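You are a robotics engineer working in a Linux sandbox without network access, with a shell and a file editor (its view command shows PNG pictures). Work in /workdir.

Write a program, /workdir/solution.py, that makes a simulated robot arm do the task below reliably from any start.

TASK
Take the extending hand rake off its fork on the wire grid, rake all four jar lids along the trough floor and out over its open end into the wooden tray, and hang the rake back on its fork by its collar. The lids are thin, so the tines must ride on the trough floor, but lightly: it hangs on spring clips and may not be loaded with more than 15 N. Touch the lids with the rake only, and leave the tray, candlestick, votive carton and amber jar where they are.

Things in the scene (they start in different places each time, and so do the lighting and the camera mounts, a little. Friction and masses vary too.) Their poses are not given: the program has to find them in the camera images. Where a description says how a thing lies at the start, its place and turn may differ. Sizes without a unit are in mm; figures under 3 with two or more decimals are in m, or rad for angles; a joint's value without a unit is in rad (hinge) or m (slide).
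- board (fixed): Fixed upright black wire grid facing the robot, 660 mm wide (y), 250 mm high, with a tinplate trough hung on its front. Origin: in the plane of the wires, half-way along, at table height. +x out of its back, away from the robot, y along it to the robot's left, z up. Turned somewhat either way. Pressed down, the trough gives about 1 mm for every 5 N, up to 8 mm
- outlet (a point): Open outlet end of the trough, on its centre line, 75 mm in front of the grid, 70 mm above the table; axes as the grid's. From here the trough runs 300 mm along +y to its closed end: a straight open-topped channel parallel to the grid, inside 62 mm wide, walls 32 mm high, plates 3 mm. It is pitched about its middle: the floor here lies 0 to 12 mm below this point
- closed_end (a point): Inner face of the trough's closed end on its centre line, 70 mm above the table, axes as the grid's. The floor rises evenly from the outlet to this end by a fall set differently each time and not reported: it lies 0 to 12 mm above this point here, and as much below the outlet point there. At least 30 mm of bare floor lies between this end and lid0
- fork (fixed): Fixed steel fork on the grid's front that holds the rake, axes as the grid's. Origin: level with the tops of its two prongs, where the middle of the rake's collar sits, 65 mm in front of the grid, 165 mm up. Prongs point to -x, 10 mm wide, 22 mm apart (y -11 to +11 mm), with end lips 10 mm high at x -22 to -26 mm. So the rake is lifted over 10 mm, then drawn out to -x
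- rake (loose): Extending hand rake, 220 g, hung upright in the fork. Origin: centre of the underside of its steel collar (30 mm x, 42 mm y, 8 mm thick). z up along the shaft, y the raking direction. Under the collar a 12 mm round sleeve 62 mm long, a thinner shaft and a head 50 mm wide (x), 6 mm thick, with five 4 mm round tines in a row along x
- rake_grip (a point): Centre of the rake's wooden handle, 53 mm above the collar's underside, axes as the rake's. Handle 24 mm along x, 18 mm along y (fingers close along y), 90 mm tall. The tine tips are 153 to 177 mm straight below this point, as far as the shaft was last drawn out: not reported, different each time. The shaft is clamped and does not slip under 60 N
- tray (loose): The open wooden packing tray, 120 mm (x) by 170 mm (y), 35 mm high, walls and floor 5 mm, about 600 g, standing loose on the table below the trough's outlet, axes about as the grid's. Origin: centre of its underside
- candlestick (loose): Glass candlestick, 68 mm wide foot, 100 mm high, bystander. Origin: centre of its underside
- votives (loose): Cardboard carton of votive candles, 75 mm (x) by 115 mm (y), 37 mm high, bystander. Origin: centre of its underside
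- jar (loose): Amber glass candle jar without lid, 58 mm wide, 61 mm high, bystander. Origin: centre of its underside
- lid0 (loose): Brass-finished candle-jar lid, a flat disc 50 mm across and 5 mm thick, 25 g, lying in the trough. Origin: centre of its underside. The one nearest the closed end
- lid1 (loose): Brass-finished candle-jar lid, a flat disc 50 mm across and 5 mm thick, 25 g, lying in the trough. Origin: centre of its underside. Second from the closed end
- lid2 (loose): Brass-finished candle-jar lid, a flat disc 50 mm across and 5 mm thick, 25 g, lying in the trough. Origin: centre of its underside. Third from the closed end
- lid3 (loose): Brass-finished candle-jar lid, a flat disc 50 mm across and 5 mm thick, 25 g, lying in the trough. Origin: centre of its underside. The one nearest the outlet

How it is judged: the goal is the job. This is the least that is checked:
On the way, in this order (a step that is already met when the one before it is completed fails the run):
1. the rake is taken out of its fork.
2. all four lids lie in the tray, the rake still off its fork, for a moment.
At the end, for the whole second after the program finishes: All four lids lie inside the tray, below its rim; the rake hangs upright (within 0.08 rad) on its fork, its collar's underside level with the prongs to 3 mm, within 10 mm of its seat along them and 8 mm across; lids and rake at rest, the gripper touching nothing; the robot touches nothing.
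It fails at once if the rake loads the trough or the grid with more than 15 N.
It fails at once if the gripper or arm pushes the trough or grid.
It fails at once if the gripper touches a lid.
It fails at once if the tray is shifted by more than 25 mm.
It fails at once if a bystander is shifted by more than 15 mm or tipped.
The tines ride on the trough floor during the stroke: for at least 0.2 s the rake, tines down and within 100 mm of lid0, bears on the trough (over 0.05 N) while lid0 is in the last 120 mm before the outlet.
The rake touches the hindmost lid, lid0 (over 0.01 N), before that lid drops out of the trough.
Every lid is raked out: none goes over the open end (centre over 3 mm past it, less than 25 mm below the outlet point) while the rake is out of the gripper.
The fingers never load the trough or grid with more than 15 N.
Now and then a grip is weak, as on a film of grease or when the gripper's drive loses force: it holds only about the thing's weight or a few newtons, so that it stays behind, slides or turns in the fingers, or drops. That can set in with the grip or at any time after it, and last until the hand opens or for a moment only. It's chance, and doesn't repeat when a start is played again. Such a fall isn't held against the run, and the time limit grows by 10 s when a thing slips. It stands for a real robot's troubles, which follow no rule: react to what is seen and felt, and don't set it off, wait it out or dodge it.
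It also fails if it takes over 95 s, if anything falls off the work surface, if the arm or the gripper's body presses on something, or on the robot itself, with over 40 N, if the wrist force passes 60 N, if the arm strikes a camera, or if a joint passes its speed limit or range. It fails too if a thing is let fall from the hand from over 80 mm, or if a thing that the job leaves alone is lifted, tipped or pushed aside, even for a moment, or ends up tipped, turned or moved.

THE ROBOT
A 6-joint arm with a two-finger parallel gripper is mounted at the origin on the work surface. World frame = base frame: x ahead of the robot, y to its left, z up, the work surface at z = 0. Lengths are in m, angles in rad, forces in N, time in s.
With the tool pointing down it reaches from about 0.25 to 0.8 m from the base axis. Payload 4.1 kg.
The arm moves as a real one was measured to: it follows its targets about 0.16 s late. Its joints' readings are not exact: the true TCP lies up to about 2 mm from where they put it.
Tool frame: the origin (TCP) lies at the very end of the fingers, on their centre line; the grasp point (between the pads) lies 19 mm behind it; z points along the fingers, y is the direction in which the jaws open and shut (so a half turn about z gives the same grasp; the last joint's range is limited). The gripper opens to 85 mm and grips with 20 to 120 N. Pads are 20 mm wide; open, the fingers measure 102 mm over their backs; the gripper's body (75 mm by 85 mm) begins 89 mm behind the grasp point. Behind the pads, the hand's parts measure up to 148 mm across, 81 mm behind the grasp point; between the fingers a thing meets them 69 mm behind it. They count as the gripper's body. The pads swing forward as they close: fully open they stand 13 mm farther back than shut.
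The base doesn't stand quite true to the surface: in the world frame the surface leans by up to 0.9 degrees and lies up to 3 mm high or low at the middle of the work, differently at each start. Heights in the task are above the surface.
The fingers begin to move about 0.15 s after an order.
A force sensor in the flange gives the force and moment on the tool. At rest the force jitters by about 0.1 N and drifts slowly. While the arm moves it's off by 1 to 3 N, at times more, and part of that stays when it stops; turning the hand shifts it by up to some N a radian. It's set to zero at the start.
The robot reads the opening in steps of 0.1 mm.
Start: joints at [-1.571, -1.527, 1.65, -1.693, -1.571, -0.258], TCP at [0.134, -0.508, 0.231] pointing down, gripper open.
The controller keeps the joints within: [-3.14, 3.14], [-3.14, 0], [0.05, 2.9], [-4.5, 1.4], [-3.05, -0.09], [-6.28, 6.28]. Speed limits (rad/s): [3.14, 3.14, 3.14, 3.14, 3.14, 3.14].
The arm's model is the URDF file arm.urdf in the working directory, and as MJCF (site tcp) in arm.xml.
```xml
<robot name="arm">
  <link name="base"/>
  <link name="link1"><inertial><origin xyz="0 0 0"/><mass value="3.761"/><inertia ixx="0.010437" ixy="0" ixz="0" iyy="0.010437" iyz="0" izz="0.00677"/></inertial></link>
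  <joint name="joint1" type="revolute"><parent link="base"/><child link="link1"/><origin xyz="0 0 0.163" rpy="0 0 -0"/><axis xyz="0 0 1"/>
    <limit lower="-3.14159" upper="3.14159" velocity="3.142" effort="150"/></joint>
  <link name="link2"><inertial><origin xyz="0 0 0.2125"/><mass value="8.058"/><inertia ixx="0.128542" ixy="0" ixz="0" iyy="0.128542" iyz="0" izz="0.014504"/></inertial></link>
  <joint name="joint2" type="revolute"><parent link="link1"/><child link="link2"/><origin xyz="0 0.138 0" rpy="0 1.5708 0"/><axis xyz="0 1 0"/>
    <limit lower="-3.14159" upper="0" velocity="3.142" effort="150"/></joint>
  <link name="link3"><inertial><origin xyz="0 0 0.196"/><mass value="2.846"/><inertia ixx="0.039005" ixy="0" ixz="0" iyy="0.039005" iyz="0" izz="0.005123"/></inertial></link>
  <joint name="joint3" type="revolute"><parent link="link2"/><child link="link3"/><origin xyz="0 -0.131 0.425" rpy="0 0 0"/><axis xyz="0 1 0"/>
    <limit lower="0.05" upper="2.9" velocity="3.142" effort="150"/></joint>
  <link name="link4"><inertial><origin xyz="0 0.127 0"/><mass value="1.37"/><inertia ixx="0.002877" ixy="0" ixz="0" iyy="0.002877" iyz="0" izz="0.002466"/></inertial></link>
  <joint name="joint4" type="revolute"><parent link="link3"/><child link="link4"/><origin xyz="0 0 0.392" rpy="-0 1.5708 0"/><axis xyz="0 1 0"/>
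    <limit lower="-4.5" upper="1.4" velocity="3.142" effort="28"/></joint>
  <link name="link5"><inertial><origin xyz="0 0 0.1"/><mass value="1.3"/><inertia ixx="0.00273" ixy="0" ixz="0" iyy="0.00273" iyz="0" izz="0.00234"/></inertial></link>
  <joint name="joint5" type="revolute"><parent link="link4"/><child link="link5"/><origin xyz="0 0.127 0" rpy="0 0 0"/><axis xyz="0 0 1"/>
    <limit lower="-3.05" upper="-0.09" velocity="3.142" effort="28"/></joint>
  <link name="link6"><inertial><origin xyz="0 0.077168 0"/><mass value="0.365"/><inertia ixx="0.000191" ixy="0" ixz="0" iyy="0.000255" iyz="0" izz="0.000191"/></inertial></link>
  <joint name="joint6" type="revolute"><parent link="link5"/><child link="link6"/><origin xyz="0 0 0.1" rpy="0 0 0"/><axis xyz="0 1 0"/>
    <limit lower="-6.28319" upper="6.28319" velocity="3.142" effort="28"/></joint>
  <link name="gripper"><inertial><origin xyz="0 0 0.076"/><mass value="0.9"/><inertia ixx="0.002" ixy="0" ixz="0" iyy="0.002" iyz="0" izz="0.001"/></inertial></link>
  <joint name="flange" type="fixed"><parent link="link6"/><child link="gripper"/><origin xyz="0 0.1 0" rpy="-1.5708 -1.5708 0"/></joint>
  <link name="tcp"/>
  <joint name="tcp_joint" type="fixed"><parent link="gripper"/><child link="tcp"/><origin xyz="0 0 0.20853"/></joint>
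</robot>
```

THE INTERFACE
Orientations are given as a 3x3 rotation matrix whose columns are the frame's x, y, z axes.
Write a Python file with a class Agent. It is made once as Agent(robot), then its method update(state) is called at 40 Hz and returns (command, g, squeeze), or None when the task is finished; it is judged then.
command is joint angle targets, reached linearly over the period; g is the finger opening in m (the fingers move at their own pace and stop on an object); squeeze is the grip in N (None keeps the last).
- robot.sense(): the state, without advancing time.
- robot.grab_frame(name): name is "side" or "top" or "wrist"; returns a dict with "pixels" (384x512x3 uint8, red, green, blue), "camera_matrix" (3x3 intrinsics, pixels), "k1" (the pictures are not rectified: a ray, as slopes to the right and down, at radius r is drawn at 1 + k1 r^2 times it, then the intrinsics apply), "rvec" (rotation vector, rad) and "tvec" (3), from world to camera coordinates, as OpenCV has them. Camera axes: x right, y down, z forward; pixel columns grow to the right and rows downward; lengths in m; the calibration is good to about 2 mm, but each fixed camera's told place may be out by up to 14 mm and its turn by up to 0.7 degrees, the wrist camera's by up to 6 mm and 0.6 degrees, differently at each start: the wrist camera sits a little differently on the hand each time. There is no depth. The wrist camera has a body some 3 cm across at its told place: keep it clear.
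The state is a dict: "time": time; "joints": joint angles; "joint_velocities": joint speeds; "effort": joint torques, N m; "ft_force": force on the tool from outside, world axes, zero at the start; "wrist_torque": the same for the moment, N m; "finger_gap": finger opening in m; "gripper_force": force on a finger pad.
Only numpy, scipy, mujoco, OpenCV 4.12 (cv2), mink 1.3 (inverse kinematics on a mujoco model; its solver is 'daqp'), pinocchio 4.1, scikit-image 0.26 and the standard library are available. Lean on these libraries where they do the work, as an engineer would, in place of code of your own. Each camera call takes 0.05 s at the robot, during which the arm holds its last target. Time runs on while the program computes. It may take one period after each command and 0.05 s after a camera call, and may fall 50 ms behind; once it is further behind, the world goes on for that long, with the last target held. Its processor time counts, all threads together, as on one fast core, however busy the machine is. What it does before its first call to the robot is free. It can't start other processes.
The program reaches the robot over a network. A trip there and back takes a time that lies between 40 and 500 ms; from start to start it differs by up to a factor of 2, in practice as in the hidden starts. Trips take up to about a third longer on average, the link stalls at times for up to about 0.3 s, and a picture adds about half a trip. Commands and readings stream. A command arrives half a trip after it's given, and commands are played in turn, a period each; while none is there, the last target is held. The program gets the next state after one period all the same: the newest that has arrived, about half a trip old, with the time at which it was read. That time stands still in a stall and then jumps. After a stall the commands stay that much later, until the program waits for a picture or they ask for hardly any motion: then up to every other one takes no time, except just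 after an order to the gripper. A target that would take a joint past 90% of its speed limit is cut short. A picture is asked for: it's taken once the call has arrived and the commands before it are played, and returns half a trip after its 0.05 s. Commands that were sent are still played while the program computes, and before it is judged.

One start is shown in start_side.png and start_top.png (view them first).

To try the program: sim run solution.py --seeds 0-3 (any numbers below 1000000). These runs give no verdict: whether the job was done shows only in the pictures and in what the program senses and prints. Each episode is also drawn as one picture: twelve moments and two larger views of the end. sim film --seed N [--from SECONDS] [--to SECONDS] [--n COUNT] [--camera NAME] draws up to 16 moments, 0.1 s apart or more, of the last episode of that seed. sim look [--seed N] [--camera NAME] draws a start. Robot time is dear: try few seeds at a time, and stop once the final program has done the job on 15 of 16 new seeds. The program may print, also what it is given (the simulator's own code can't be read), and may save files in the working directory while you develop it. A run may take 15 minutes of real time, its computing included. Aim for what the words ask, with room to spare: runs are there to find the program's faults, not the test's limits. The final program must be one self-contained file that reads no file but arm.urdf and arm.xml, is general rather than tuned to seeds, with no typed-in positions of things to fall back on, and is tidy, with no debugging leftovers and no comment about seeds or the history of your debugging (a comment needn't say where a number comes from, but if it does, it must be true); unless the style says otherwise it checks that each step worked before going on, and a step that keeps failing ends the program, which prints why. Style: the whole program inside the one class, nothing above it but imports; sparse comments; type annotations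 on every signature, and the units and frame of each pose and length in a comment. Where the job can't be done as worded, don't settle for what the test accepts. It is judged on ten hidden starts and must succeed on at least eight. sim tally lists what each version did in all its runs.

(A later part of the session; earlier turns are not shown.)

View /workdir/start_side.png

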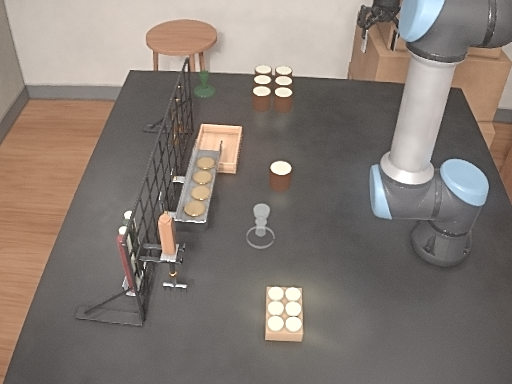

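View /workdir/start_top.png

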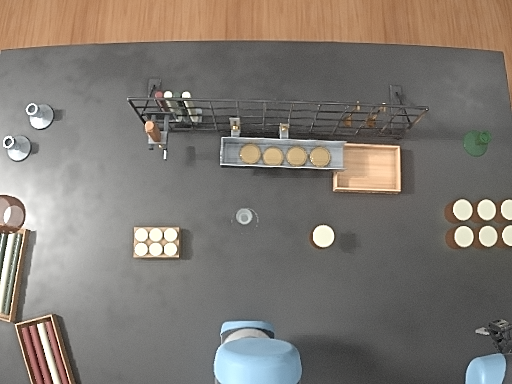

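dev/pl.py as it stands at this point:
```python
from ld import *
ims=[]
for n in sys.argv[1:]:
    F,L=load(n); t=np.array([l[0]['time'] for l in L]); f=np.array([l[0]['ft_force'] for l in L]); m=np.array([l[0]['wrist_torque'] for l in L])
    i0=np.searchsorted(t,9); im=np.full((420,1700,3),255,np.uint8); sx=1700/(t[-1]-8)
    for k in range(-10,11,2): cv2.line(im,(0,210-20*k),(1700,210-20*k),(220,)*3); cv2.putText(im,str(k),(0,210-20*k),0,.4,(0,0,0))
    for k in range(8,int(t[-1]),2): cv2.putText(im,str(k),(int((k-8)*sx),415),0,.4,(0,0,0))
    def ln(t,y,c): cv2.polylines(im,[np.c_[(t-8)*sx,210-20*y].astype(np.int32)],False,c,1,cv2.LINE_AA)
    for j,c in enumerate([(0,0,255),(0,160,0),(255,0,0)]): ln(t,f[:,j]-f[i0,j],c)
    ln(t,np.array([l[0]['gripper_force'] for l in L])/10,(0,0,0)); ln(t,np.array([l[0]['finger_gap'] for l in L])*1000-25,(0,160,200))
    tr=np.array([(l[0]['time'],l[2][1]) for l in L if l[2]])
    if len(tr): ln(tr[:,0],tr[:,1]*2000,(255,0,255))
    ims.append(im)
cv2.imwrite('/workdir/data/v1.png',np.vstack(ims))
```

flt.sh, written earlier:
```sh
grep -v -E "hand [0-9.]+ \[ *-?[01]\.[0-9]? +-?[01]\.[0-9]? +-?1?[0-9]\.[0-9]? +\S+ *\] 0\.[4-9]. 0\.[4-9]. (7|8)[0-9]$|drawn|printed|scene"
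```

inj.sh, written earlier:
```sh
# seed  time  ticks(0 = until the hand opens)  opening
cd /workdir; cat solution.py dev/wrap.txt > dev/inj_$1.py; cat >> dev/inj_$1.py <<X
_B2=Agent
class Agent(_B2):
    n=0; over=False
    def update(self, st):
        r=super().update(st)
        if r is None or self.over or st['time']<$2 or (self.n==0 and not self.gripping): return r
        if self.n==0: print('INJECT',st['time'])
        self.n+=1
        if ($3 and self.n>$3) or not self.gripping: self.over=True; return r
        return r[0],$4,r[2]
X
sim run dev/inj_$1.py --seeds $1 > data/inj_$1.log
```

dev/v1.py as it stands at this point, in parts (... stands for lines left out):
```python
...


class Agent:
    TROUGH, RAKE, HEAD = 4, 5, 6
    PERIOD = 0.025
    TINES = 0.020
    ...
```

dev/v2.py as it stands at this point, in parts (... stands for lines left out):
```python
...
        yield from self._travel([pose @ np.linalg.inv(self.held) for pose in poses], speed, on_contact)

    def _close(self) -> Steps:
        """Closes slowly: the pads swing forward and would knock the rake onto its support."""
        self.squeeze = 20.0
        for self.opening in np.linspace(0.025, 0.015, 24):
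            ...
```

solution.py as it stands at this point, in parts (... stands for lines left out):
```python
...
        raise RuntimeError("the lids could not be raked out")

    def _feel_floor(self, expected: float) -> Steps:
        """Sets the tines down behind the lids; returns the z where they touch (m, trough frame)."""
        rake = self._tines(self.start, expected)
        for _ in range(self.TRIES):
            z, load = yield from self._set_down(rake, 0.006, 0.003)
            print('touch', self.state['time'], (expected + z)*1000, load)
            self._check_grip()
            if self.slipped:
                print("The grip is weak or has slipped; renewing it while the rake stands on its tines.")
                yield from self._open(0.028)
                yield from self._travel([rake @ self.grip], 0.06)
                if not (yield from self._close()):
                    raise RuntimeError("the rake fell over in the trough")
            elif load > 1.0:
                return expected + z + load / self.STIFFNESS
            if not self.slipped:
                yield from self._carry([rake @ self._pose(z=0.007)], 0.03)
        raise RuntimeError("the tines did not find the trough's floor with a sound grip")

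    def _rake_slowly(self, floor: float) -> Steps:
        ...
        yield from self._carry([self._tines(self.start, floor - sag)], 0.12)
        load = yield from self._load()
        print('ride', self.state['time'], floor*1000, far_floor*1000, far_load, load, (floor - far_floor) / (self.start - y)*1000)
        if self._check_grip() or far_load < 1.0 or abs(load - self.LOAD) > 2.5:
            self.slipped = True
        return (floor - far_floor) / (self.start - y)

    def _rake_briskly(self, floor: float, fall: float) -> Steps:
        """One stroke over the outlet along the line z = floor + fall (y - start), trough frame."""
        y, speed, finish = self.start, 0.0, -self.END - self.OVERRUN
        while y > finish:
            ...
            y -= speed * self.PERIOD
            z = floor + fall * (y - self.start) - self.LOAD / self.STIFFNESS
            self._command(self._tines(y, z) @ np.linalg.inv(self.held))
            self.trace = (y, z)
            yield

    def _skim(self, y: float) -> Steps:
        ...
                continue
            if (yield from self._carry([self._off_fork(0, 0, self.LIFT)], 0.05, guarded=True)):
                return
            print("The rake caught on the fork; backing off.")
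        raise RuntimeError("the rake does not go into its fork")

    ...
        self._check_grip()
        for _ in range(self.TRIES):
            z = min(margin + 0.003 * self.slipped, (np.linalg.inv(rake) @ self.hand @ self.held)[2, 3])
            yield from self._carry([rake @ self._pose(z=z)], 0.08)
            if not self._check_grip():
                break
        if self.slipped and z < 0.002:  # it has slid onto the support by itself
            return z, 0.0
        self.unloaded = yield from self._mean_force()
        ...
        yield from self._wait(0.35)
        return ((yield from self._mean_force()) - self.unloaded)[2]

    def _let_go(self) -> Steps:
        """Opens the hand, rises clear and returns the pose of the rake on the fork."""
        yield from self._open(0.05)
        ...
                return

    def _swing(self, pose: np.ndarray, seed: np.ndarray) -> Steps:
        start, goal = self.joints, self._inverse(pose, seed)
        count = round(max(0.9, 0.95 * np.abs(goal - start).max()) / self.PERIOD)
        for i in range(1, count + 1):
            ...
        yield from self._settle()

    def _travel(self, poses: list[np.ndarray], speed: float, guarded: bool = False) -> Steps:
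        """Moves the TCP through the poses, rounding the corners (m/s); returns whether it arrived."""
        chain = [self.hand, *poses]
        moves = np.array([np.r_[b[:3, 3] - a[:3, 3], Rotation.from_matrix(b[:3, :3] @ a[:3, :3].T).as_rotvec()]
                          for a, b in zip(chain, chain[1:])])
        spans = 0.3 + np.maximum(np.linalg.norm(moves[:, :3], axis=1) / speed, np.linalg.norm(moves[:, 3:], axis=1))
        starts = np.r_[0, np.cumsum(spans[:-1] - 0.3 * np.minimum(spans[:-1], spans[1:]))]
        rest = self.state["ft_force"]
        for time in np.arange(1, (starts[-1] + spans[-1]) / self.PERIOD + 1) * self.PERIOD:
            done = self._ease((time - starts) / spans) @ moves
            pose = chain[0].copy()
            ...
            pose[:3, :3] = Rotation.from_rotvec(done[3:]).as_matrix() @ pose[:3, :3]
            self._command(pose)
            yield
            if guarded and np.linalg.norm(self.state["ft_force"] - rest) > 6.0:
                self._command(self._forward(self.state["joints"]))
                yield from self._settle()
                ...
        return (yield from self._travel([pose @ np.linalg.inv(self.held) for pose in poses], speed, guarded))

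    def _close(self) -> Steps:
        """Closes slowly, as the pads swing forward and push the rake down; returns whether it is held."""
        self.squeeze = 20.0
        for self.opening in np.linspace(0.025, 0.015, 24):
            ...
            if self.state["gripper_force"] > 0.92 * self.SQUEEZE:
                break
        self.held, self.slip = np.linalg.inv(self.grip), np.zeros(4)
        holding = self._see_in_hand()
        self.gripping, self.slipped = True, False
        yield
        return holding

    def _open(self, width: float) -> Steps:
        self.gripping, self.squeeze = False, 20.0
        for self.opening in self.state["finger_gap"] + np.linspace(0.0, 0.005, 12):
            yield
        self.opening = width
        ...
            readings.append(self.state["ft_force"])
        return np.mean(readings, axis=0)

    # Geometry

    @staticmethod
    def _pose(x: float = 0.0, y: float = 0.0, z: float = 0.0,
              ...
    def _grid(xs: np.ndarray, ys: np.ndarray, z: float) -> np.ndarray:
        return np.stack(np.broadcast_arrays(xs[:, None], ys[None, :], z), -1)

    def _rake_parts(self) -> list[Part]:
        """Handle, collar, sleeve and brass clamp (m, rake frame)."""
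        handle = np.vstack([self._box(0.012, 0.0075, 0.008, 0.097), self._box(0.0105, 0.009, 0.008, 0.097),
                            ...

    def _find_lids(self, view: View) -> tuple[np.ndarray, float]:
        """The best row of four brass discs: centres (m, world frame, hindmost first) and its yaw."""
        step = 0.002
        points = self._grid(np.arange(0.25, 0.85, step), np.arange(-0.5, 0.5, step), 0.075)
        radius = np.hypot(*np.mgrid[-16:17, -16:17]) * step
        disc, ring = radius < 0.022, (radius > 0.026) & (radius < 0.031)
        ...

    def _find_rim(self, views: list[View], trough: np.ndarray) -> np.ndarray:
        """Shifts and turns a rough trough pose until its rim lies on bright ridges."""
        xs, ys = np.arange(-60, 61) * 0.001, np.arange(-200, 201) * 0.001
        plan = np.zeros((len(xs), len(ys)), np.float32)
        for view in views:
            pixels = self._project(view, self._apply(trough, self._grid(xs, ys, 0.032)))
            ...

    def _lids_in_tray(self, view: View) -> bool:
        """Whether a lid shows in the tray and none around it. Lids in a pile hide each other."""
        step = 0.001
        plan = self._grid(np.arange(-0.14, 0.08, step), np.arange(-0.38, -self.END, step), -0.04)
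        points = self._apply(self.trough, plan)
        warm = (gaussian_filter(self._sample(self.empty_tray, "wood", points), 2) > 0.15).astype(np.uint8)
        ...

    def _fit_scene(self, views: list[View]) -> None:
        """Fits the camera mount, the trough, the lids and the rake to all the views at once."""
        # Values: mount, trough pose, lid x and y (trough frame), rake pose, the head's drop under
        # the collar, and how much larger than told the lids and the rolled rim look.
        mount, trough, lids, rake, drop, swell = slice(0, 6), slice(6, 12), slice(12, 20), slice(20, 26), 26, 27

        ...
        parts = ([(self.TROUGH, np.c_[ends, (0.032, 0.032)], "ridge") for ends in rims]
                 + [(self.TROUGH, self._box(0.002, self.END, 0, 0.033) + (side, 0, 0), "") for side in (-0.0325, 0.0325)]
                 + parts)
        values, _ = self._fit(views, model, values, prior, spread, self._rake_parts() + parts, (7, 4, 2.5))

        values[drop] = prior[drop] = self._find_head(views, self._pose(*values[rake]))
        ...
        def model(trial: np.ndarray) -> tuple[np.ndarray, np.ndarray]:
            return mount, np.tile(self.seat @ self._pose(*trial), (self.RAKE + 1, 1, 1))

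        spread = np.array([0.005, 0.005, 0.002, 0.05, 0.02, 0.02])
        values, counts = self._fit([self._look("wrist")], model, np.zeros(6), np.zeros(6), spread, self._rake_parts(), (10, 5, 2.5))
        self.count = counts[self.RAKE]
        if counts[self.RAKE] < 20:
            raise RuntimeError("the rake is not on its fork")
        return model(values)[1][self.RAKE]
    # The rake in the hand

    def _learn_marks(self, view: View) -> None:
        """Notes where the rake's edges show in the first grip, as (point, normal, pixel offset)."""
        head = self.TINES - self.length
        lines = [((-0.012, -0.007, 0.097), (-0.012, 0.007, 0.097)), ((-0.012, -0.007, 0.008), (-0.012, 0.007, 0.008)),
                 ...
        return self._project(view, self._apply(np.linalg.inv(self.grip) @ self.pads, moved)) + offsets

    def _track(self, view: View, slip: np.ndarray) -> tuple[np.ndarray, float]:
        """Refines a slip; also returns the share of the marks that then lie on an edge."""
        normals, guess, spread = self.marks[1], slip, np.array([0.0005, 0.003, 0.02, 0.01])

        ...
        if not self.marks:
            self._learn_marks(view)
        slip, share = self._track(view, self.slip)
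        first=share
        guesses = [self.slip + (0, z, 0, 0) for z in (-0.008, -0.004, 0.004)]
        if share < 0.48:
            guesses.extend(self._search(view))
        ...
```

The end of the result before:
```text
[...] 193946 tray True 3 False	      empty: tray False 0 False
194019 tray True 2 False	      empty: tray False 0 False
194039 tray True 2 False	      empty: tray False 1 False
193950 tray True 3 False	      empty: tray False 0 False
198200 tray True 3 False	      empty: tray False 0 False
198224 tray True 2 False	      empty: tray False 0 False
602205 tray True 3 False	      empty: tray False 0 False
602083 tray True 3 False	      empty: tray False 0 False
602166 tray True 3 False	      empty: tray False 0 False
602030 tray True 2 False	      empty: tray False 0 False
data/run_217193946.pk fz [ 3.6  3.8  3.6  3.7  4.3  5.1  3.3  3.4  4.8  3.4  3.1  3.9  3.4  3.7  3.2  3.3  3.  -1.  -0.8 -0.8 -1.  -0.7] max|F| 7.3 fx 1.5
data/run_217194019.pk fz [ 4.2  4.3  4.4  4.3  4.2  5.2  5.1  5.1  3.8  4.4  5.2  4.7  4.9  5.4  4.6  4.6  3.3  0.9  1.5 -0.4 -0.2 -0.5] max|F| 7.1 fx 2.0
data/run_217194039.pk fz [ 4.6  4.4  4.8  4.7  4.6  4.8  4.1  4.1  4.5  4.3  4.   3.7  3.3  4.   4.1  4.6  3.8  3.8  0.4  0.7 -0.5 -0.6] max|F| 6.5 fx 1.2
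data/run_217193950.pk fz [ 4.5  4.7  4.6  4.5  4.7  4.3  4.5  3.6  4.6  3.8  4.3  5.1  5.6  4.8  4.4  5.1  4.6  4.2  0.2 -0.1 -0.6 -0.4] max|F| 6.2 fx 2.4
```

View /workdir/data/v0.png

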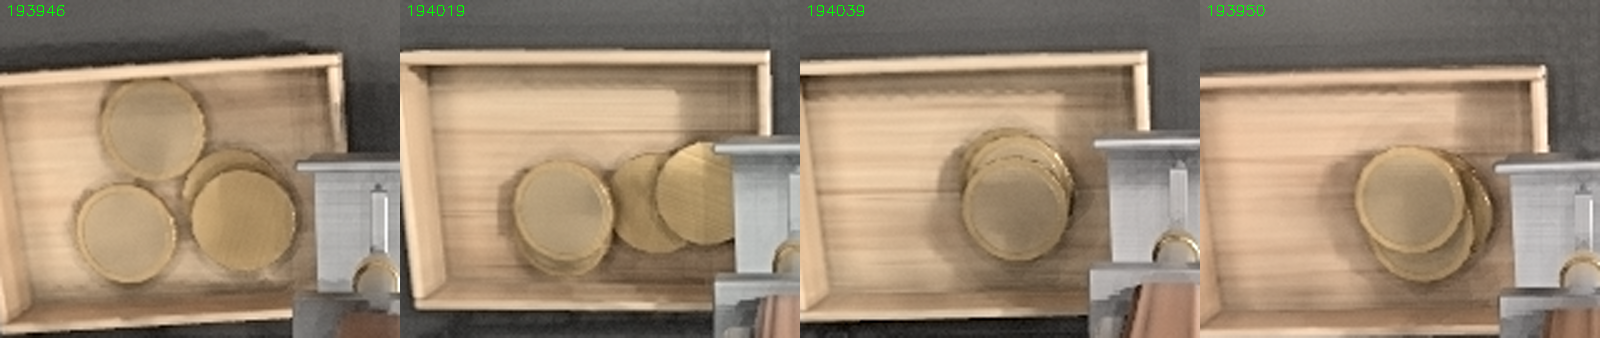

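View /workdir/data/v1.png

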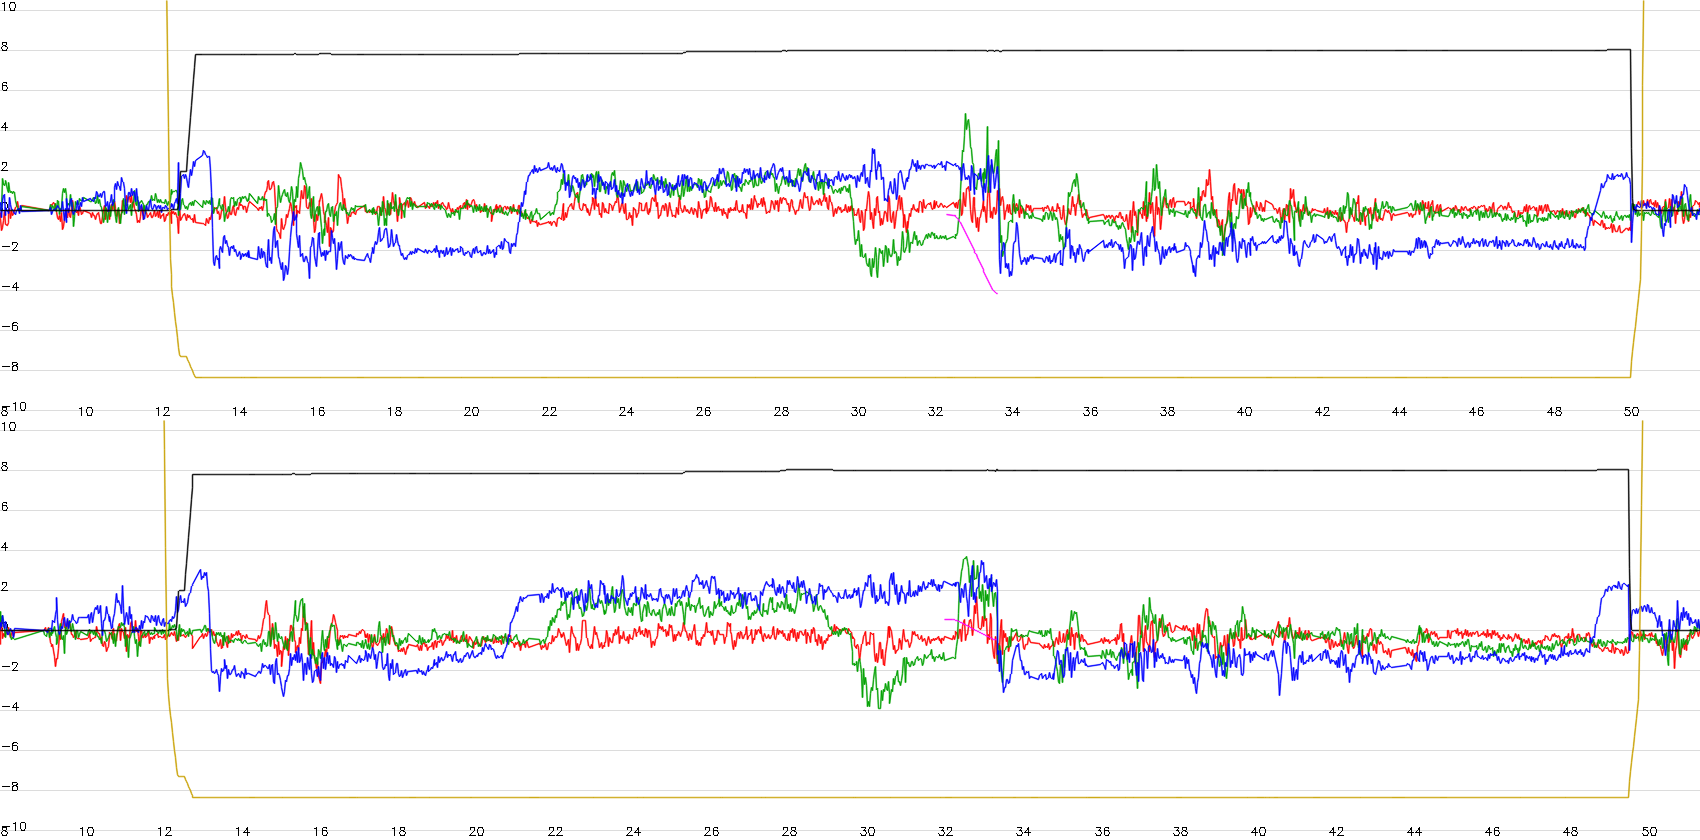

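```bash
cd /workdir; bash dev/inj.sh 30 13.0 0 0.0185 & bash dev/inj.sh 31 15.3 4 0.0185 & bash dev/inj.sh 32 25 0 0.0179 & bash dev/inj.sh 33 37.3 0 0.0185 & wait; cat data/inj_3[0-3].log | bash dev/flt.sh | cut -c1-150
```

```bash
cd /workdir; sed -n 1,135p solution.py; awk 'length>120' solution.py
```

```text
seed 30: ran (59.43 s, 1.13 s of it while the program computed)
  peaks (forces smoothed over 0.04 s; joint_speed as a share of its limit): {'wrist_N': 4.3, 'joint_speed': 0.6}
    data/run_217294845.pk
    INJECT 13.0083
      hand 13.3 [ -0.6 -15.5  -3.7   1.8] 0.17 0.66 0
      hand 13.3 [ -0.6 -15.6  -3.1   2. ] 0.63 0.63 0
      hand 14.7 [ -0.8 -16.2  -5.5   1.4] 0.71 0.71 0
    No sound grip on the rake; taking it again.
    touch 27.6083 1.44999999999999 3.7117588743093006
    ride 39.8 2.19235177486185 0.5280923418329907 3.7701264508760026 3.339621744277369 8.912120741070321
    tray True 1 False
    hung [-0.4 -0.7  0.4] [-0.8  0.4]
    Done: the lids are in the tray and the rake hangs on its fork.
1 run
seed 31: ran (26.43 s, 1.97 s of it while the program computed)
  peaks (forces smoothed over 0.04 s; joint_speed as a share of its limit): {'wrist_N': 27.43, 'joint_speed': 0.6}
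    data/run_217294868.pk
    INJECT 15.3167
      hand 18.2 [ -0.2 -33.3 201.9  -8.7] 0.14 0.36 124
      hand 21.4 [  0.  -33.5 322.4  -1.6] 0.24 0.36 125
      hand 24.5 [ -0.3 -33.3 326.6  -2.7] 0.25 0.25 125
    Stopped at 24.5 s: the rake fell out of the hand.
1 run
seed 32: ran (72.01 s, 0.49 s of it while the program computed)
  peaks (forces smoothed over 0.04 s; joint_speed as a share of its limit): {'wrist_N': 3.98, 'joint_speed': 0.6}
    data/run_217294875.pk
    touch 21.1333 0.47499999999999 3.7974919264863445
    INJECT 25.0083
    ride 31.9083 1.2344983852972589 0.28993405108934356 3.7325081115424528 3.2980606924905684 5.1276008687785755
      hand 31.9 [ 0.1 -0.4  1.1 -2.5] 0.75 0.75 4
      hand 31.9 [ 0.1 -0.4  2.1 -2.3] 0.77 0.77 4
      hand 32.5 [ 0.2 -0.7  2.5 -2.6] 0.77 0.77 4
    touch 32.55 0.43564154228941415 0.0
      hand 32.5 [ 0.1 -0.5  1.4 -2.2] 0.74 0.74 4
    The grip is weak or has slipped; renewing it while the rake stands on its tines.
    touch 39.5833 0.9344983852972487 4.194392078948715
      hand 39.6 [ 0.8 -2.1  6.6 -2.1] 0.75 0.75 79
    ride 51.9583 1.7733768010869915 1.0446308953915036 4.13035931068752 3.5066351460213747 3.956022902660749
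    tray True 3 False
    hung [-0.3 -0.7  0.6] [-1.   0.8]
    Done: the lids are in the tray and the rake hangs on its fork.
1 run
seed 33: ran (85.82 s, 0.54 s of it while the program computed)
  peaks (forces smoothed over 0.04 s; joint_speed as a share of its limit): {'wrist_N': 3.86, 'joint_speed': 0.61}
    data/run_217294933.pk
      hand 13.4 [-0.  0. -0. -0.] 0.95 0.95 7
    No sound grip on the rake; taking it again.
      hand 19.1 [-0.2  0.4  0.3 -2.3] 0.88 0.88 17
    No sound grip on the rake; taking it again.
    touch 32.3833 1.14999999999999 4.050381017456506
    INJECT 37.3
    ride 42.775 1.9600762034912913 0.27186341053675384 3.310020890974695 1.1667817959971982 9.142434668681082
      hand 42.8 [0.2 0.4 1.2 8.7] 0.75 0.75 1
      hand 42.8 [0.2 0.3 1.3 8.8] 0.73 0.73 1
      hand 43.4 [0.3 0.2 1.6 8.9] 0.75 0.75 1
    touch 43.4 1.1609379072848418 0.0
      hand 43.4 [0.3 0.3 1.3 9. ] 0.75 0.75 1
    The grip is weak or has slipped; renewing it while the rake stands on its tines.
      hand 46.5 [ 0.2 -1.   1.2  1.3] 0.79 0.79 49
      hand 46.6 [ 0.1 -0.8  0.1  1.1] 0.77 0.77 49
      hand 47.1 [ 0.2 -1.1  0.7  1. ] 0.78 0.78 49
    touch 47.1333 1.960076203491267 0.0
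      hand 47.1 [ 0.1 -0.8  0.4  0.9] 0.79 0.79 49
    The grip is weak or has slipped; renewing it while the rake stands on its tines.
    touch 53.9583 1.7350762034912812 3.8007085576716193
    ride 66.1 2.495217915025605 1.1896298665090688 3.623678515651786 3.6003555437944224 7.070348884682747
    tray True 1 False
    hung [ 0.  -0.8  0.1] [-3.7  6.7]
    Done: the lids are in the tray and the rake hangs on its fork.
1 run
```

```text
import itertools
from typing import Any, Callable, Generator, Optional, Sequence

import cv2
import mink
import mujoco
import numpy as np
from scipy.ndimage import gaussian_filter, map_coordinates
from scipy.optimize import least_squares
from scipy.spatial.transform import Rotation
from skimage.feature import peak_local_max


class Agent:
    """Takes the rake off its fork, rakes the lids into the tray and hangs the rake up again.

    Lengths are in m, angles in rad, forces in N and times in s. A pose is a 4x4 matrix from the
    named frame to the world frame, unless a comment says otherwise. The trough frame lies at the
    middle of the floor, y up the slope to the closed end, x towards the grid. The rake frame lies
    at the centre of the collar's underside, z up the shaft.
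    """

    Steps = Generator[None, None, Any]
    View = dict[str, Any]
    Part = tuple[int, np.ndarray, str]  # body, corners (m, body frame), cue ("" only hides)

    PERIOD = 0.025  # s
    TROUGH, RAKE, HEAD, HAND = 4, 5, 6, 7  # bodies in a fit; 0 to 3 are the lids
    END = 0.150  # m, trough frame: +y to the closed end, -y to the outlet
    LID_RADIUS, LID_HEIGHT = 0.025, 0.005  # m
    TINES = 0.021  # m, from the top of the head down to the tine tips
    GRIP_HEIGHT = 0.031  # m, rake frame: z of the TCP
    HOVER = 0.095  # m, rake frame: rise of the open hand that clears the handle
    OUT, LIFT = -0.060, 0.017  # m, frame of the hanging rake: x and z that clear the fork
    CARRY, SKIM = 0.060, 0.025  # m, trough frame: z of the tine tips over the walls, over the lids
    TURN = -0.055  # m, trough frame: y of the tines when two lids are out and the third lies safe
    OVERRUN = 0.050  # m, trough frame: how far past the outlet the brisk stroke ends
    STIFFNESS = 5000.0  # N/m, of the trough's clips
    LOAD = 4.0  # N, on the floor while raking
    BRISK = 0.34  # m/s
    SQUEEZE, HARD_SQUEEZE = 80.0, 120.0  # N
    TRIES = 4
    CUES = {  # channel, filter across the outline from inside to outside, least response
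        "brass": ("brass", (1, 1, 0, -1, -1), 0.10),
        "wood": ("wood", (1, 1, 0, -1, -1), 0.15),
        "bright": ("grey", (1, 1, 0, -1, -1), 0.20),
        "edge": ("grey", (1, 1, 0, -1, -1), 0.20),
        "ridge": ("blue", (-1, -1, 0, 1, 2, 1, 0, -1, -1), 0.20),
    }

    def __init__(self, robot: Any) -> None:
        self.robot = robot
        self.arm = mink.Configuration(mujoco.MjModel.from_xml_path("arm.xml"))
        self.task = mink.FrameTask("tcp", "site", position_cost=1.0, orientation_cost=1.0)
        self.state: dict[str, Any] = {}
        self.joints = np.zeros(6)  # rad, commanded
        self.hand = np.eye(4)  # commanded TCP pose
        self.opening, self.squeeze = 0.085, 20.0  # m, N
        self.down = self._pose(about_y=np.pi)  # tool down, camera on the side away from the grid
        self.grip = self._pose(z=self.GRIP_HEIGHT) @ self.down  # TCP in the rake frame, as intended
        self.held = np.linalg.inv(self.grip)  # rake in the tool frame, as last seen
        self.slip = np.zeros(4)  # the same as x, z (m, rake frame) and turn (rad) from the intended grip
        self.marks: tuple[np.ndarray, ...] = ()
        self.pads = self._pose(z=self.GRIP_HEIGHT + 0.019)  # grasp point in the rake frame
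        self.mount = np.eye(4)  # from the wrist camera's told frame to its true frame
        self.eye = np.eye(4)  # from the tool frame to the wrist camera's told frame
        self.trough = np.eye(4)
        self.seat = np.eye(4)  # the rake hanging on its fork
        self.seat_seen = np.eye(4)  # the same as fitted from above, with the fit's small bias
        self.start = 0.0  # m, trough frame: y of the bare floor behind the hindmost lid
        self.empty_tray: dict[str, Any] = {}
        self.unloaded = np.zeros(3)  # N, world frame: force reading with the rake hanging free
        self.length = 0.0  # m, rake frame: from the collar down to the tine tips
        self.gripping = self.slipped = False
        self.script = self._job()

    def update(self, state: dict[str, Any]) -> Optional[tuple[np.ndarray, float, float]]:
        self.state = state
        if self.gripping and (self.slipped or state["gripper_force"] < 0.75 * self.SQUEEZE):
            self.slipped, self.squeeze = True, self.HARD_SQUEEZE
        try:
            next(self.script)
        except StopIteration:
            return None
        except RuntimeError as error:
            print(f"Stopped at {state['time']:.1f} s: {error}.")
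            return None
        return self.joints, self.opening, self.squeeze

    # The job

    def _job(self) -> Steps:
        self.joints = np.array(self.state["joints"])
        yield from self._survey()
        yield from self._take_rake(self.seat)
        delivered = yield from self._rake_lids()
        yield from self._hang_rake()
        if not delivered:
            raise RuntimeError("the trough is empty, but not all of the lids seem to be in the tray")
        print("Done: the lids are in the tray and the rake hangs on its fork.")

    def _survey(self) -> Steps:
        """Finds the trough roughly from the top camera, then closely from five wrist views."""
        top = self._look("top")
        lids, yaw = self._find_lids(top)
        rough = self._pose(*lids.mean(0)[:2], 0, yaw)  # on the table under the middle of the lids
        handle = self._find_handle(top, rough, np.arange(-0.04, 0.06, 0.002))
        fork = self._apply(np.linalg.inv(rough), handle)[1]
        # TCP in that frame (m, rad), above the grid; the turned views reveal the camera's mounting.
        stations = [(0, 0.025, 0.31, np.pi / 2), (0, fork - 0.04, 0.31, np.pi / 2),
                    (0, -0.08, 0.30, 0), (-0.01, fork - 0.15, 0.30, 0), (-0.02, fork, 0.31, 0)]
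        seed = self.joints + (np.pi / 2, 0, 0, 0, 0, np.pi / 2)
        views = []
        for station in stations:
            yield from self._swing(rough @ self._pose(*station) @ self.down, seed)
            seed = self.joints
            views.append(self._look("wrist"))
        self.eye = views[-1]["told"] @ self.hand
        self.empty_tray = views[2]
        self._fit_scene(views)
        self.opening = 0.05
        yield from self._travel([self._off_fork(0, 0, self.HOVER) @ self.grip], 0.2)
        self.seat_seen = self._see_on_fork()

    def _take_rake(self, rake: np.ndarray) -> Steps:
        """Grips the rake, which hangs at the given pose, and lifts it over the fork's lips."""
        for _ in range(self.TRIES):
            approach = [rake @ self._pose(z=0.075) @ self.grip, rake @ self.grip]
            arrived = yield from self._travel(approach, 0.12, guarded=True)
            if arrived and (yield from self._close()) and not self.slipped:
                yield from self._carry([self._off_fork(0, 0, self.LIFT)], 0.05)
                yield from self._wait(0.2)
                if self._see_in_hand():
                    if not self.slipped:
                        return
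        print('ride', self.state['time'], floor*1000, far_floor*1000, far_load, load, (floor - far_floor) / (self.start - y)*1000)
            plan += np.clip(light - gaussian_filter(light, 2.5), -0.1, 0.2) * (self._read(self._open_mask(), pixels) == 0)
        points = self._grid(np.linspace(-0.015, 0.015, 7), np.arange(0.005 - self.END, self.END, 0.002), self.LID_HEIGHT)
    def _snap(self, view: View, cue: str, pixels: np.ndarray, normals: np.ndarray, reach: float) -> tuple[np.ndarray, np.ndarray]:
            bodies = [*(floor @ discs), floor * (trial[swell + 1], 1, 1, 1), collar, collar @ self._pose(z=-trial[drop])]
        rims = [((-0.0325, -0.145), (-0.0325, 0.145)), ((0.0325, -0.145), (0.0325, 0.145)), ((-0.03, 0.1515), (0.03, 0.1515))]
                 + [(self.TROUGH, self._box(0.002, self.END, 0, 0.033) + (side, 0, 0), "") for side in (-0.0325, 0.0325)]
        values, counts = self._fit([self._look("wrist")], model, np.zeros(6), np.zeros(6), spread, self._rake_parts(), (10, 5, 2.5))
        points, normals = (np.vstack(column) for column in zip(*(self._outline(view, self.held, shape, 2.0)[:2] for shape in shapes)))
        moved = np.stack(np.broadcast_arrays(x * np.cos(turn) + z * np.sin(turn), y, z * np.cos(turn) - x * np.sin(turn)), -1)
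        return np.vstack([layer[tuple(peak_local_max(scores, num_peaks=4, exclude_border=False).T)] for layer, scores in zip(slips, score)])
        print('  hand %.1f' % self.state['time'], slip * 1000, '%.2f %.2f' % (first, share), round(self.state['gripper_force']))
            turned = self.pads @ self._pose(about_y=slip[2]) @ self._pose(x=slip[0], z=slip[1]) @ np.linalg.inv(self.pads)
```

```bash
cd /workdir; sim film --seed 31 --from 15.2 --to 22.7 --n 16 --camera wrist; python3 dev/pl.py data/run_217294868.pk data/run_217294933.pk
```

View /workdir/data/v1.png

```text
picture: /workdir/pics/part_1_31.png
```

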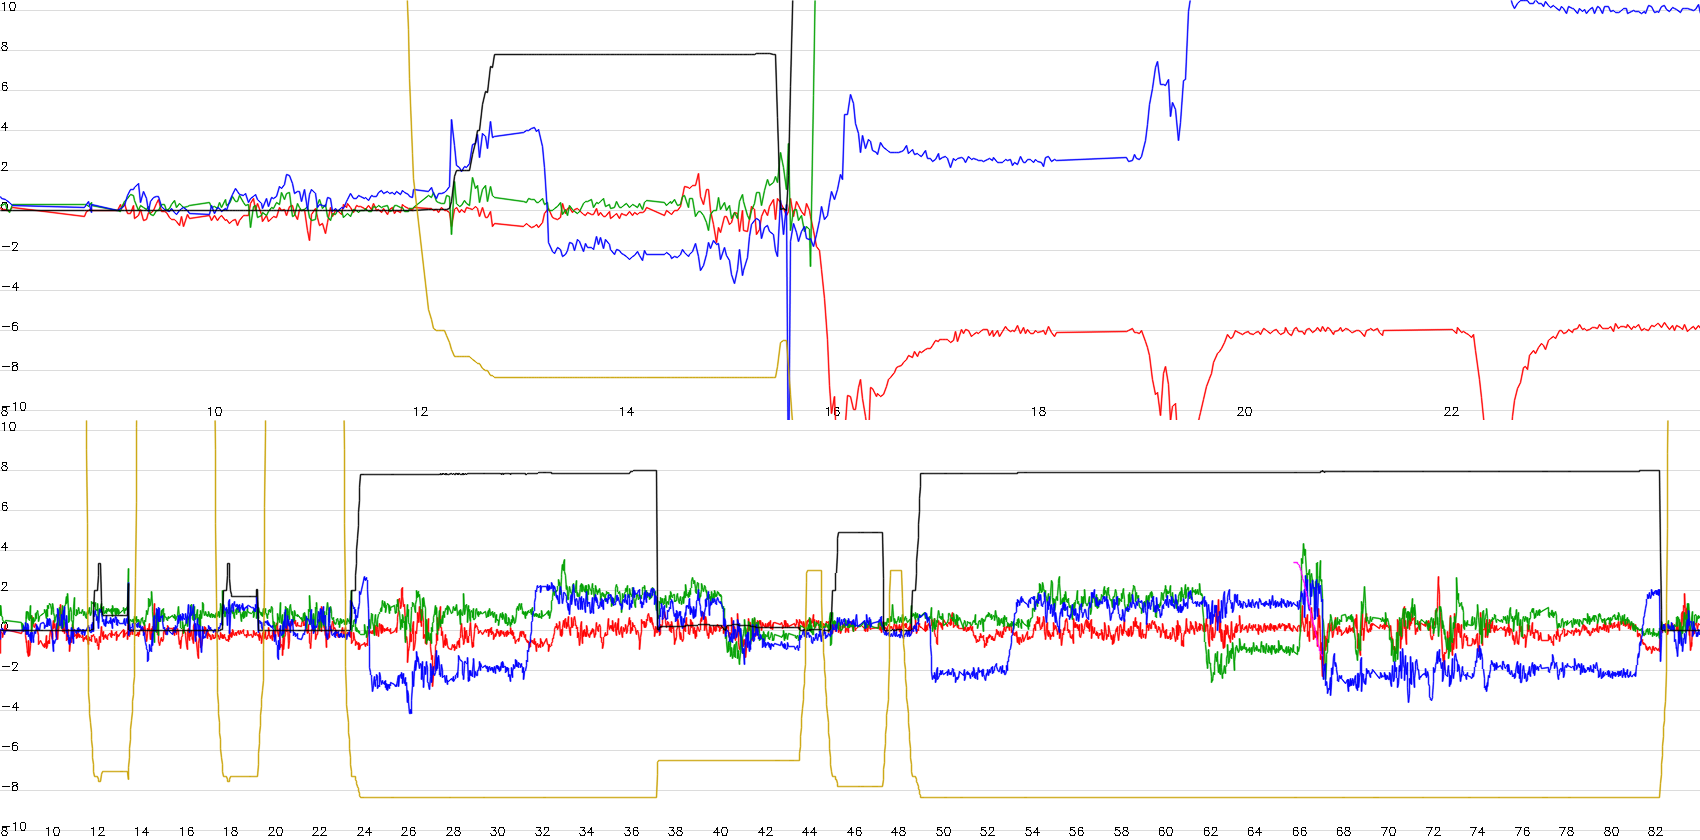

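```bash
cd /workdir; cp solution.py dev/v4.py; python3 - <<'E'
import re
s=open('solution.py').read()
def R(a,b):
    global s
    assert a in s,a
    s=s.replace(a,b)
s=re.sub(r"\n +print\('.*","",s)
R("        first=share\n",""); R("        self.count = counts[self.RAKE]\n",""); R("            self.trace = (y, z)\n","")
R("TROUGH, RAKE, HEAD, HAND = 4, 5, 6, 7","TROUGH, RAKE, HEAD = 4, 5, 6")
R("    CARRY, SKIM = 0.060, 0.025  # m, trough frame: z of the tine tips over the walls, over the lids\n",
"    CARRY = 0.095  # m, trough frame: z of the tine tips that clears the walls even after a slide\n    SKIM = 0.025  # m, trough frame: z of the tine tips that clears the lids\n")
R("# the same as x, z (m, rake frame) and turn (rad) from the intended grip","# x, z (m, rake frame), turn and lean (rad) away from the intended grip")
R("        self.marks: tuple[np.ndarray, ...] = ()\n","        self.marks: tuple[np.ndarray, ...] = ()  # points (m, rake frame), normals, offsets (pixels)\n")
R("        self.trough = np.eye(4)\n","        self.trough = np.eye(4)  # pose of the trough frame\n")
R("self.empty_tray: dict[str, Any] = {}","self.empty_tray: Agent.View = {}")
R("if arrived and (yield from self._close()) and not self.slipped:","if arrived and (yield from self._grasp()):")
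R('''                if not (yield from self._close()):
                    raise RuntimeError("the rake fell over in the trough")
''','''                if not (yield from self._grasp()):
                    raise RuntimeError("the rake could not be gripped again in the trough")
''')
R('''            if not self.slipped:
                yield from self._carry([rake @ self._pose(z=0.007)], 0.03)
''','''            yield from self._carry([rake @ self._pose(z=0.007)], 0.03)
''')
R('''    def _let_go(self)''','''    def _grasp(self) -> Steps:
        """Closes on the supported rake, again if the grip is weak; returns whether it holds soundly."""
        for _ in range(self.TRIES):
            yield from self._close()
            if not self._see_in_hand():
                break
            if self.state["gripper_force"] > 0.75 * self.SQUEEZE:
                self.gripping, self.slipped = True, False
                return True
            print("The grip is weak; closing again.")
            yield from self._open(0.028)
        return False

    def _let_go(self)''')
R('''        holding = self._see_in_hand()
        self.gripping, self.slipped = True, False
        yield
        return holding
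''','')
R("and push the rake down; returns whether it is held.","and would knock the rake onto its support.")
R('''        self._check_grip()
        for _ in range(self.TRIES):
            yield from self._carry([self._off_fork(self.OUT''','''        for _ in range(self.TRIES):
            self._check_grip()
            yield from self._carry([self._off_fork(self.OUT''')
R('print("The rake caught on the fork; backing off.")','print("The rake slipped or caught on the fork; backing off.")')
R('''            yield from self._carry([rake @ self._pose(z=z)], 0.08)
            if not self._check_grip():
                break
''','''            arrived = yield from self._carry([rake @ self._pose(z=z)], 0.08, guarded=True)
            if not self._check_grip() and arrived:
                break
        else:
            raise RuntimeError("the rake keeps slipping or catching on its way down")
''')
R('''        """Moves the TCP through the poses, rounding the corners (m/s); returns whether it arrived."""''','''        """Moves the TCP through the poses, rounding the corners (m/s); returns whether it arrived.

        A guarded move stops on contact or when the grip weakens.
        """''')
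R('''        rest = self.state["ft_force"]
        for time''','''        rest, slipped = self.state["ft_force"], self.slipped
        for time''')
R('''if guarded and np.linalg.norm(self.state["ft_force"] - rest) > 6.0:''','''if guarded and (np.linalg.norm(self.state["ft_force"] - rest) > 6.0 or self.slipped != slipped):''')
# long lines
R('''            plan += np.clip(light - gaussian_filter(light, 2.5), -0.1, 0.2) * (self._read(self._open_mask(), pixels) == 0)''','''            visible = self._read(self._open_mask(), pixels) == 0
            plan += np.clip(light - gaussian_filter(light, 2.5), -0.1, 0.2) * visible''')
R('''        points = self._grid(np.linspace(-0.015, 0.015, 7), np.arange(0.005 - self.END, self.END, 0.002), self.LID_HEIGHT)''','''        ys = np.arange(0.005 - self.END, self.END, 0.002)  # m, trough frame
        points = self._grid(np.linspace(-0.015, 0.015, 7), ys, self.LID_HEIGHT)''')
R("normals: np.ndarray, reach: float) -> tuple","normals: np.ndarray,\n              reach: float) -> tuple")
R('''            bodies = [*(floor @ discs), floor * (trial[swell + 1], 1, 1, 1), collar, collar @ self._pose(z=-trial[drop])]
            return self._pose(*trial[mount]), np.array(bodies)''','''            rim, head = floor * (trial[swell + 1], 1, 1, 1), collar @ self._pose(z=-trial[drop])
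            return self._pose(*trial[mount]), np.array([*(floor @ discs), rim, collar, head])''')
i=s.index("        rims = [(("); j=s.index("        values, _ = self._fit(views, model, values, prior, spread, self._rake_parts() + parts")
s=s[:i]+"        parts = self._trough_parts() + parts\n"+s[j:]
R('''    def _rake_parts(self)''','''    def _trough_parts(self) -> list[Part]:
        """The rim's three stretches and the side walls (m, trough frame)."""
        side, end, height = 0.0325, 0.1515, 0.032
        rims = [((-side, -0.145), (-side, 0.145)), ((side, -0.145), (side, 0.145)), ((-0.03, end), (0.03, end))]
        return ([(self.TROUGH, np.c_[ends, (height, height)], "ridge") for ends in rims]
                + [(self.TROUGH, self._box(0.002, self.END, 0, 0.033) + (x, 0, 0), "") for x in (-side, side)])

    def _rake_parts(self)''')
R('''        spread = np.array([0.005, 0.005, 0.002, 0.05, 0.02, 0.02])
        values, counts = self._fit([self._look("wrist")], model, np.zeros(6), np.zeros(6), spread, self._rake_parts(), (10, 5, 2.5))''','''        seated, spread = np.zeros(6), np.array([0.005, 0.005, 0.002, 0.05, 0.02, 0.02])  # m, rad; rake frame
        views = [self._look("wrist")]
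        values, counts = self._fit(views, model, seated, seated, spread, self._rake_parts(), (10, 5, 2.5))''')
R('''        points, normals = (np.vstack(column) for column in zip(*(self._outline(view, self.held, shape, 2.0)[:2] for shape in shapes)))''','''        outlines = [self._outline(view, self.held, shape, spacing=2.0)[:2] for shape in shapes]
        points, normals = map(np.vstack, zip(*outlines))''')
R('''        moved = np.stack(np.broadcast_arrays(x * np.cos(turn) + z * np.sin(turn), y, z * np.cos(turn) - x * np.sin(turn)), -1)''','''        cos, sin = np.cos(turn), np.sin(turn)
        moved = np.stack(np.broadcast_arrays(x * cos + z * sin, y, z * cos - x * sin), -1)''')
R("exclude_border=False).T)] for layer","exclude_border=False).T)]\n                          for layer")
R('''            turned = self.pads @ self._pose(about_y=slip[2]) @ self._pose(x=slip[0], z=slip[1]) @ np.linalg.inv(self.pads)
            self.held, self.slip, self.slipped = np.linalg.inv(self.grip) @ turned, slip, True''','''            moved = self._pose(about_y=slip[2]) @ self._pose(x=slip[0], z=slip[1])
            self.held = np.linalg.inv(self.grip) @ self.pads @ moved @ np.linalg.inv(self.pads)
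            self.slip, self.slipped = slip, True''')
R('''"""Notes where the rake's edges show in the first grip, as (point, normal, pixel offset)."""''','''"""Notes where edges of the handle, collar, clamp and head (m, rake frame) show in the first grip."""''')
R('''"""Refines a slip; also returns the share of the marks that then lie on an edge."""''','''"""Refines a slip and scores it: the share of marks on an edge, less for an unlikely shift in x."""''')
R("        step = 0.002\n        points = self._grid(np.arange(0.25","        step = 0.002  # m; the grid covers the arm's reach at the lids' height, world frame\n        points = self._grid(np.arange(0.25")
R("        step = 0.001\n        plan","        step = 0.001  # m; the grid lies beyond the outlet at about the tray's height, trough frame\n        plan")
R("        xs, ys = np.arange(-60, 61) * 0.001, np.arange(-200, 201) * 0.001\n","        xs, ys = np.arange(-60, 61) * 0.001, np.arange(-200, 201) * 0.001  # m, trough frame\n")
R('''        # Values: mount, trough pose, lid x and y (trough frame), rake pose, the head's drop under
        # the collar, and how much larger than told the lids and the rolled rim look.''','''        # Values (m, rad): mount, trough pose, lid x and y (trough frame), rake pose, the head's drop
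        # under the collar, and how much larger than told the lids and the rolled rim look.''')
R('''        """Sets the tines down behind the lids; returns the z where they touch (m, trough frame)."""''','''        """Sets the tines down behind the lids, expecting and returning the floor's z (m, trough frame)."""''')
R('''        """One stroke over the outlet along the line z = floor + fall (y - start), trough frame."""''','''        """One stroke over the outlet along the line z = floor + fall (y - start) (m, trough frame)."""''')
R('''        start, goal = self.joints, self._inverse(pose, seed)''','''        """Moves the TCP to the pose along a straight line in joint space."""
        start, goal = self.joints, self._inverse(pose, seed)''')
R('''    def _open(self, width: float) -> Steps:
''','''    def _open(self, width: float) -> Steps:
        """Eases the fingers off the handle and opens them to the width (m)."""
''')
R("    # Geometry\n","    # Geometry (m, rad), in the caller's frame\n")
open('solution.py','w').write(s)
E
awk 'length>120' solution.py; grep -n "print" solution.py; python3 -m pyflakes solution.py 2>&1 | head -3
cat >> dev/wrap.txt <<'E'
    def _rake_briskly(self, floor, fall):
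        print('brisk', self.state['time'], floor*1000, fall*1000)
        for _ in super()._rake_briskly(floor, fall):
            self.trace=(0,0); yield
    def _see_in_hand(self):
        b=self.held; r=super()._see_in_hand()
        if self.held is not b or not r: print('slip', self.state['time'], self.slip*1000, r)
        return r
E
bash dev/inj.sh 31 15.3 4 0.0185 & bash dev/inj.sh 34 17.4 3 0.0185 & bash dev/inj.sh 35 37.6 0 0.0185 & bash dev/inj.sh 36 44.6 3 0.0185 & wait; cat data/inj_3[1456].log | bash dev/flt.sh | cut -c1-150
```

```text
87:            print(f"Stopped at {state['time']:.1f} s: {error}.")
101:        print("Done: the lids are in the tray and the rake hangs on its fork.")
138:            print("No sound grip on the rake; taking it again.")
164:            print("A lid is still in the trough; raking again.")
174:                print("The grip is weak or has slipped; renewing it while the rake stands on its tines.")
239:                print("The rake does not sit right; hanging it again.")
252:            print("The rake slipped or caught on the fork; backing off.")
295:            print("The grip is weak; closing again.")
seed 31: ran (61.14 s, 1.01 s of it while the program computed)
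  peaks (forces smoothed over 0.04 s; joint_speed as a share of its limit): {'wrist_N': 4.04, 'joint_speed': 0.6}
    data/run_217476699.pk
    INJECT 15.3167
    slip 16.8167 [ -0.5 -24.6  -6.4  -9.3] True
    The grip is weak or has slipped; renewing it while the rake stands on its tines.
    brisk 41.1417 1.6025596940794502 4.351258590271381
    Done: the lids are in the tray and the rake hangs on its fork.
1 run
seed 34: ran (64.0 s, 0.92 s of it while the program computed)
  peaks (forces smoothed over 0.04 s; joint_speed as a share of its limit): {'wrist_N': 5.67, 'joint_speed': 0.6}
    data/run_217476691.pk
    INJECT 17.4083
    slip 18.2417 [ -0.2 -19.4  -2.6  -5.3] True
    The grip is weak or has slipped; renewing it while the rake stands on its tines.
    brisk 44.1167 1.3663999412741636 3.3920495564376347
    Done: the lids are in the tray and the rake hangs on its fork.
1 run
seed 35: ran (68.26 s, 2.13 s of it while the program computed)
  peaks (forces smoothed over 0.04 s; joint_speed as a share of its limit): {'wrist_N': 5.86, 'joint_speed': 0.6}
    data/run_217476697.pk
    brisk 33.475 0.9486368651364182 5.325477582981029
    INJECT 37.6083
    slip 40.8833 [  0.5 -26.7   3.4  -2. ] True
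    The grip is weak or has slipped; renewing it while the rake stands on its tines.
    Done: the lids are in the tray and the rake hangs on its fork.
1 run
seed 36: ran (50.92 s, 1.03 s of it while the program computed)
  peaks (forces smoothed over 0.04 s; joint_speed as a share of its limit): {'wrist_N': 7.2, 'joint_speed': 0.61}
    data/run_217476700.pk
    brisk 33.1667 0.658192608267062 6.57579415800125
    INJECT 44.6167
    slip 44.8917 [ -1.1 -14.7  -1.6  -1.2] True
    Done: the lids are in the tray and the rake hangs on its fork.
1 run
```

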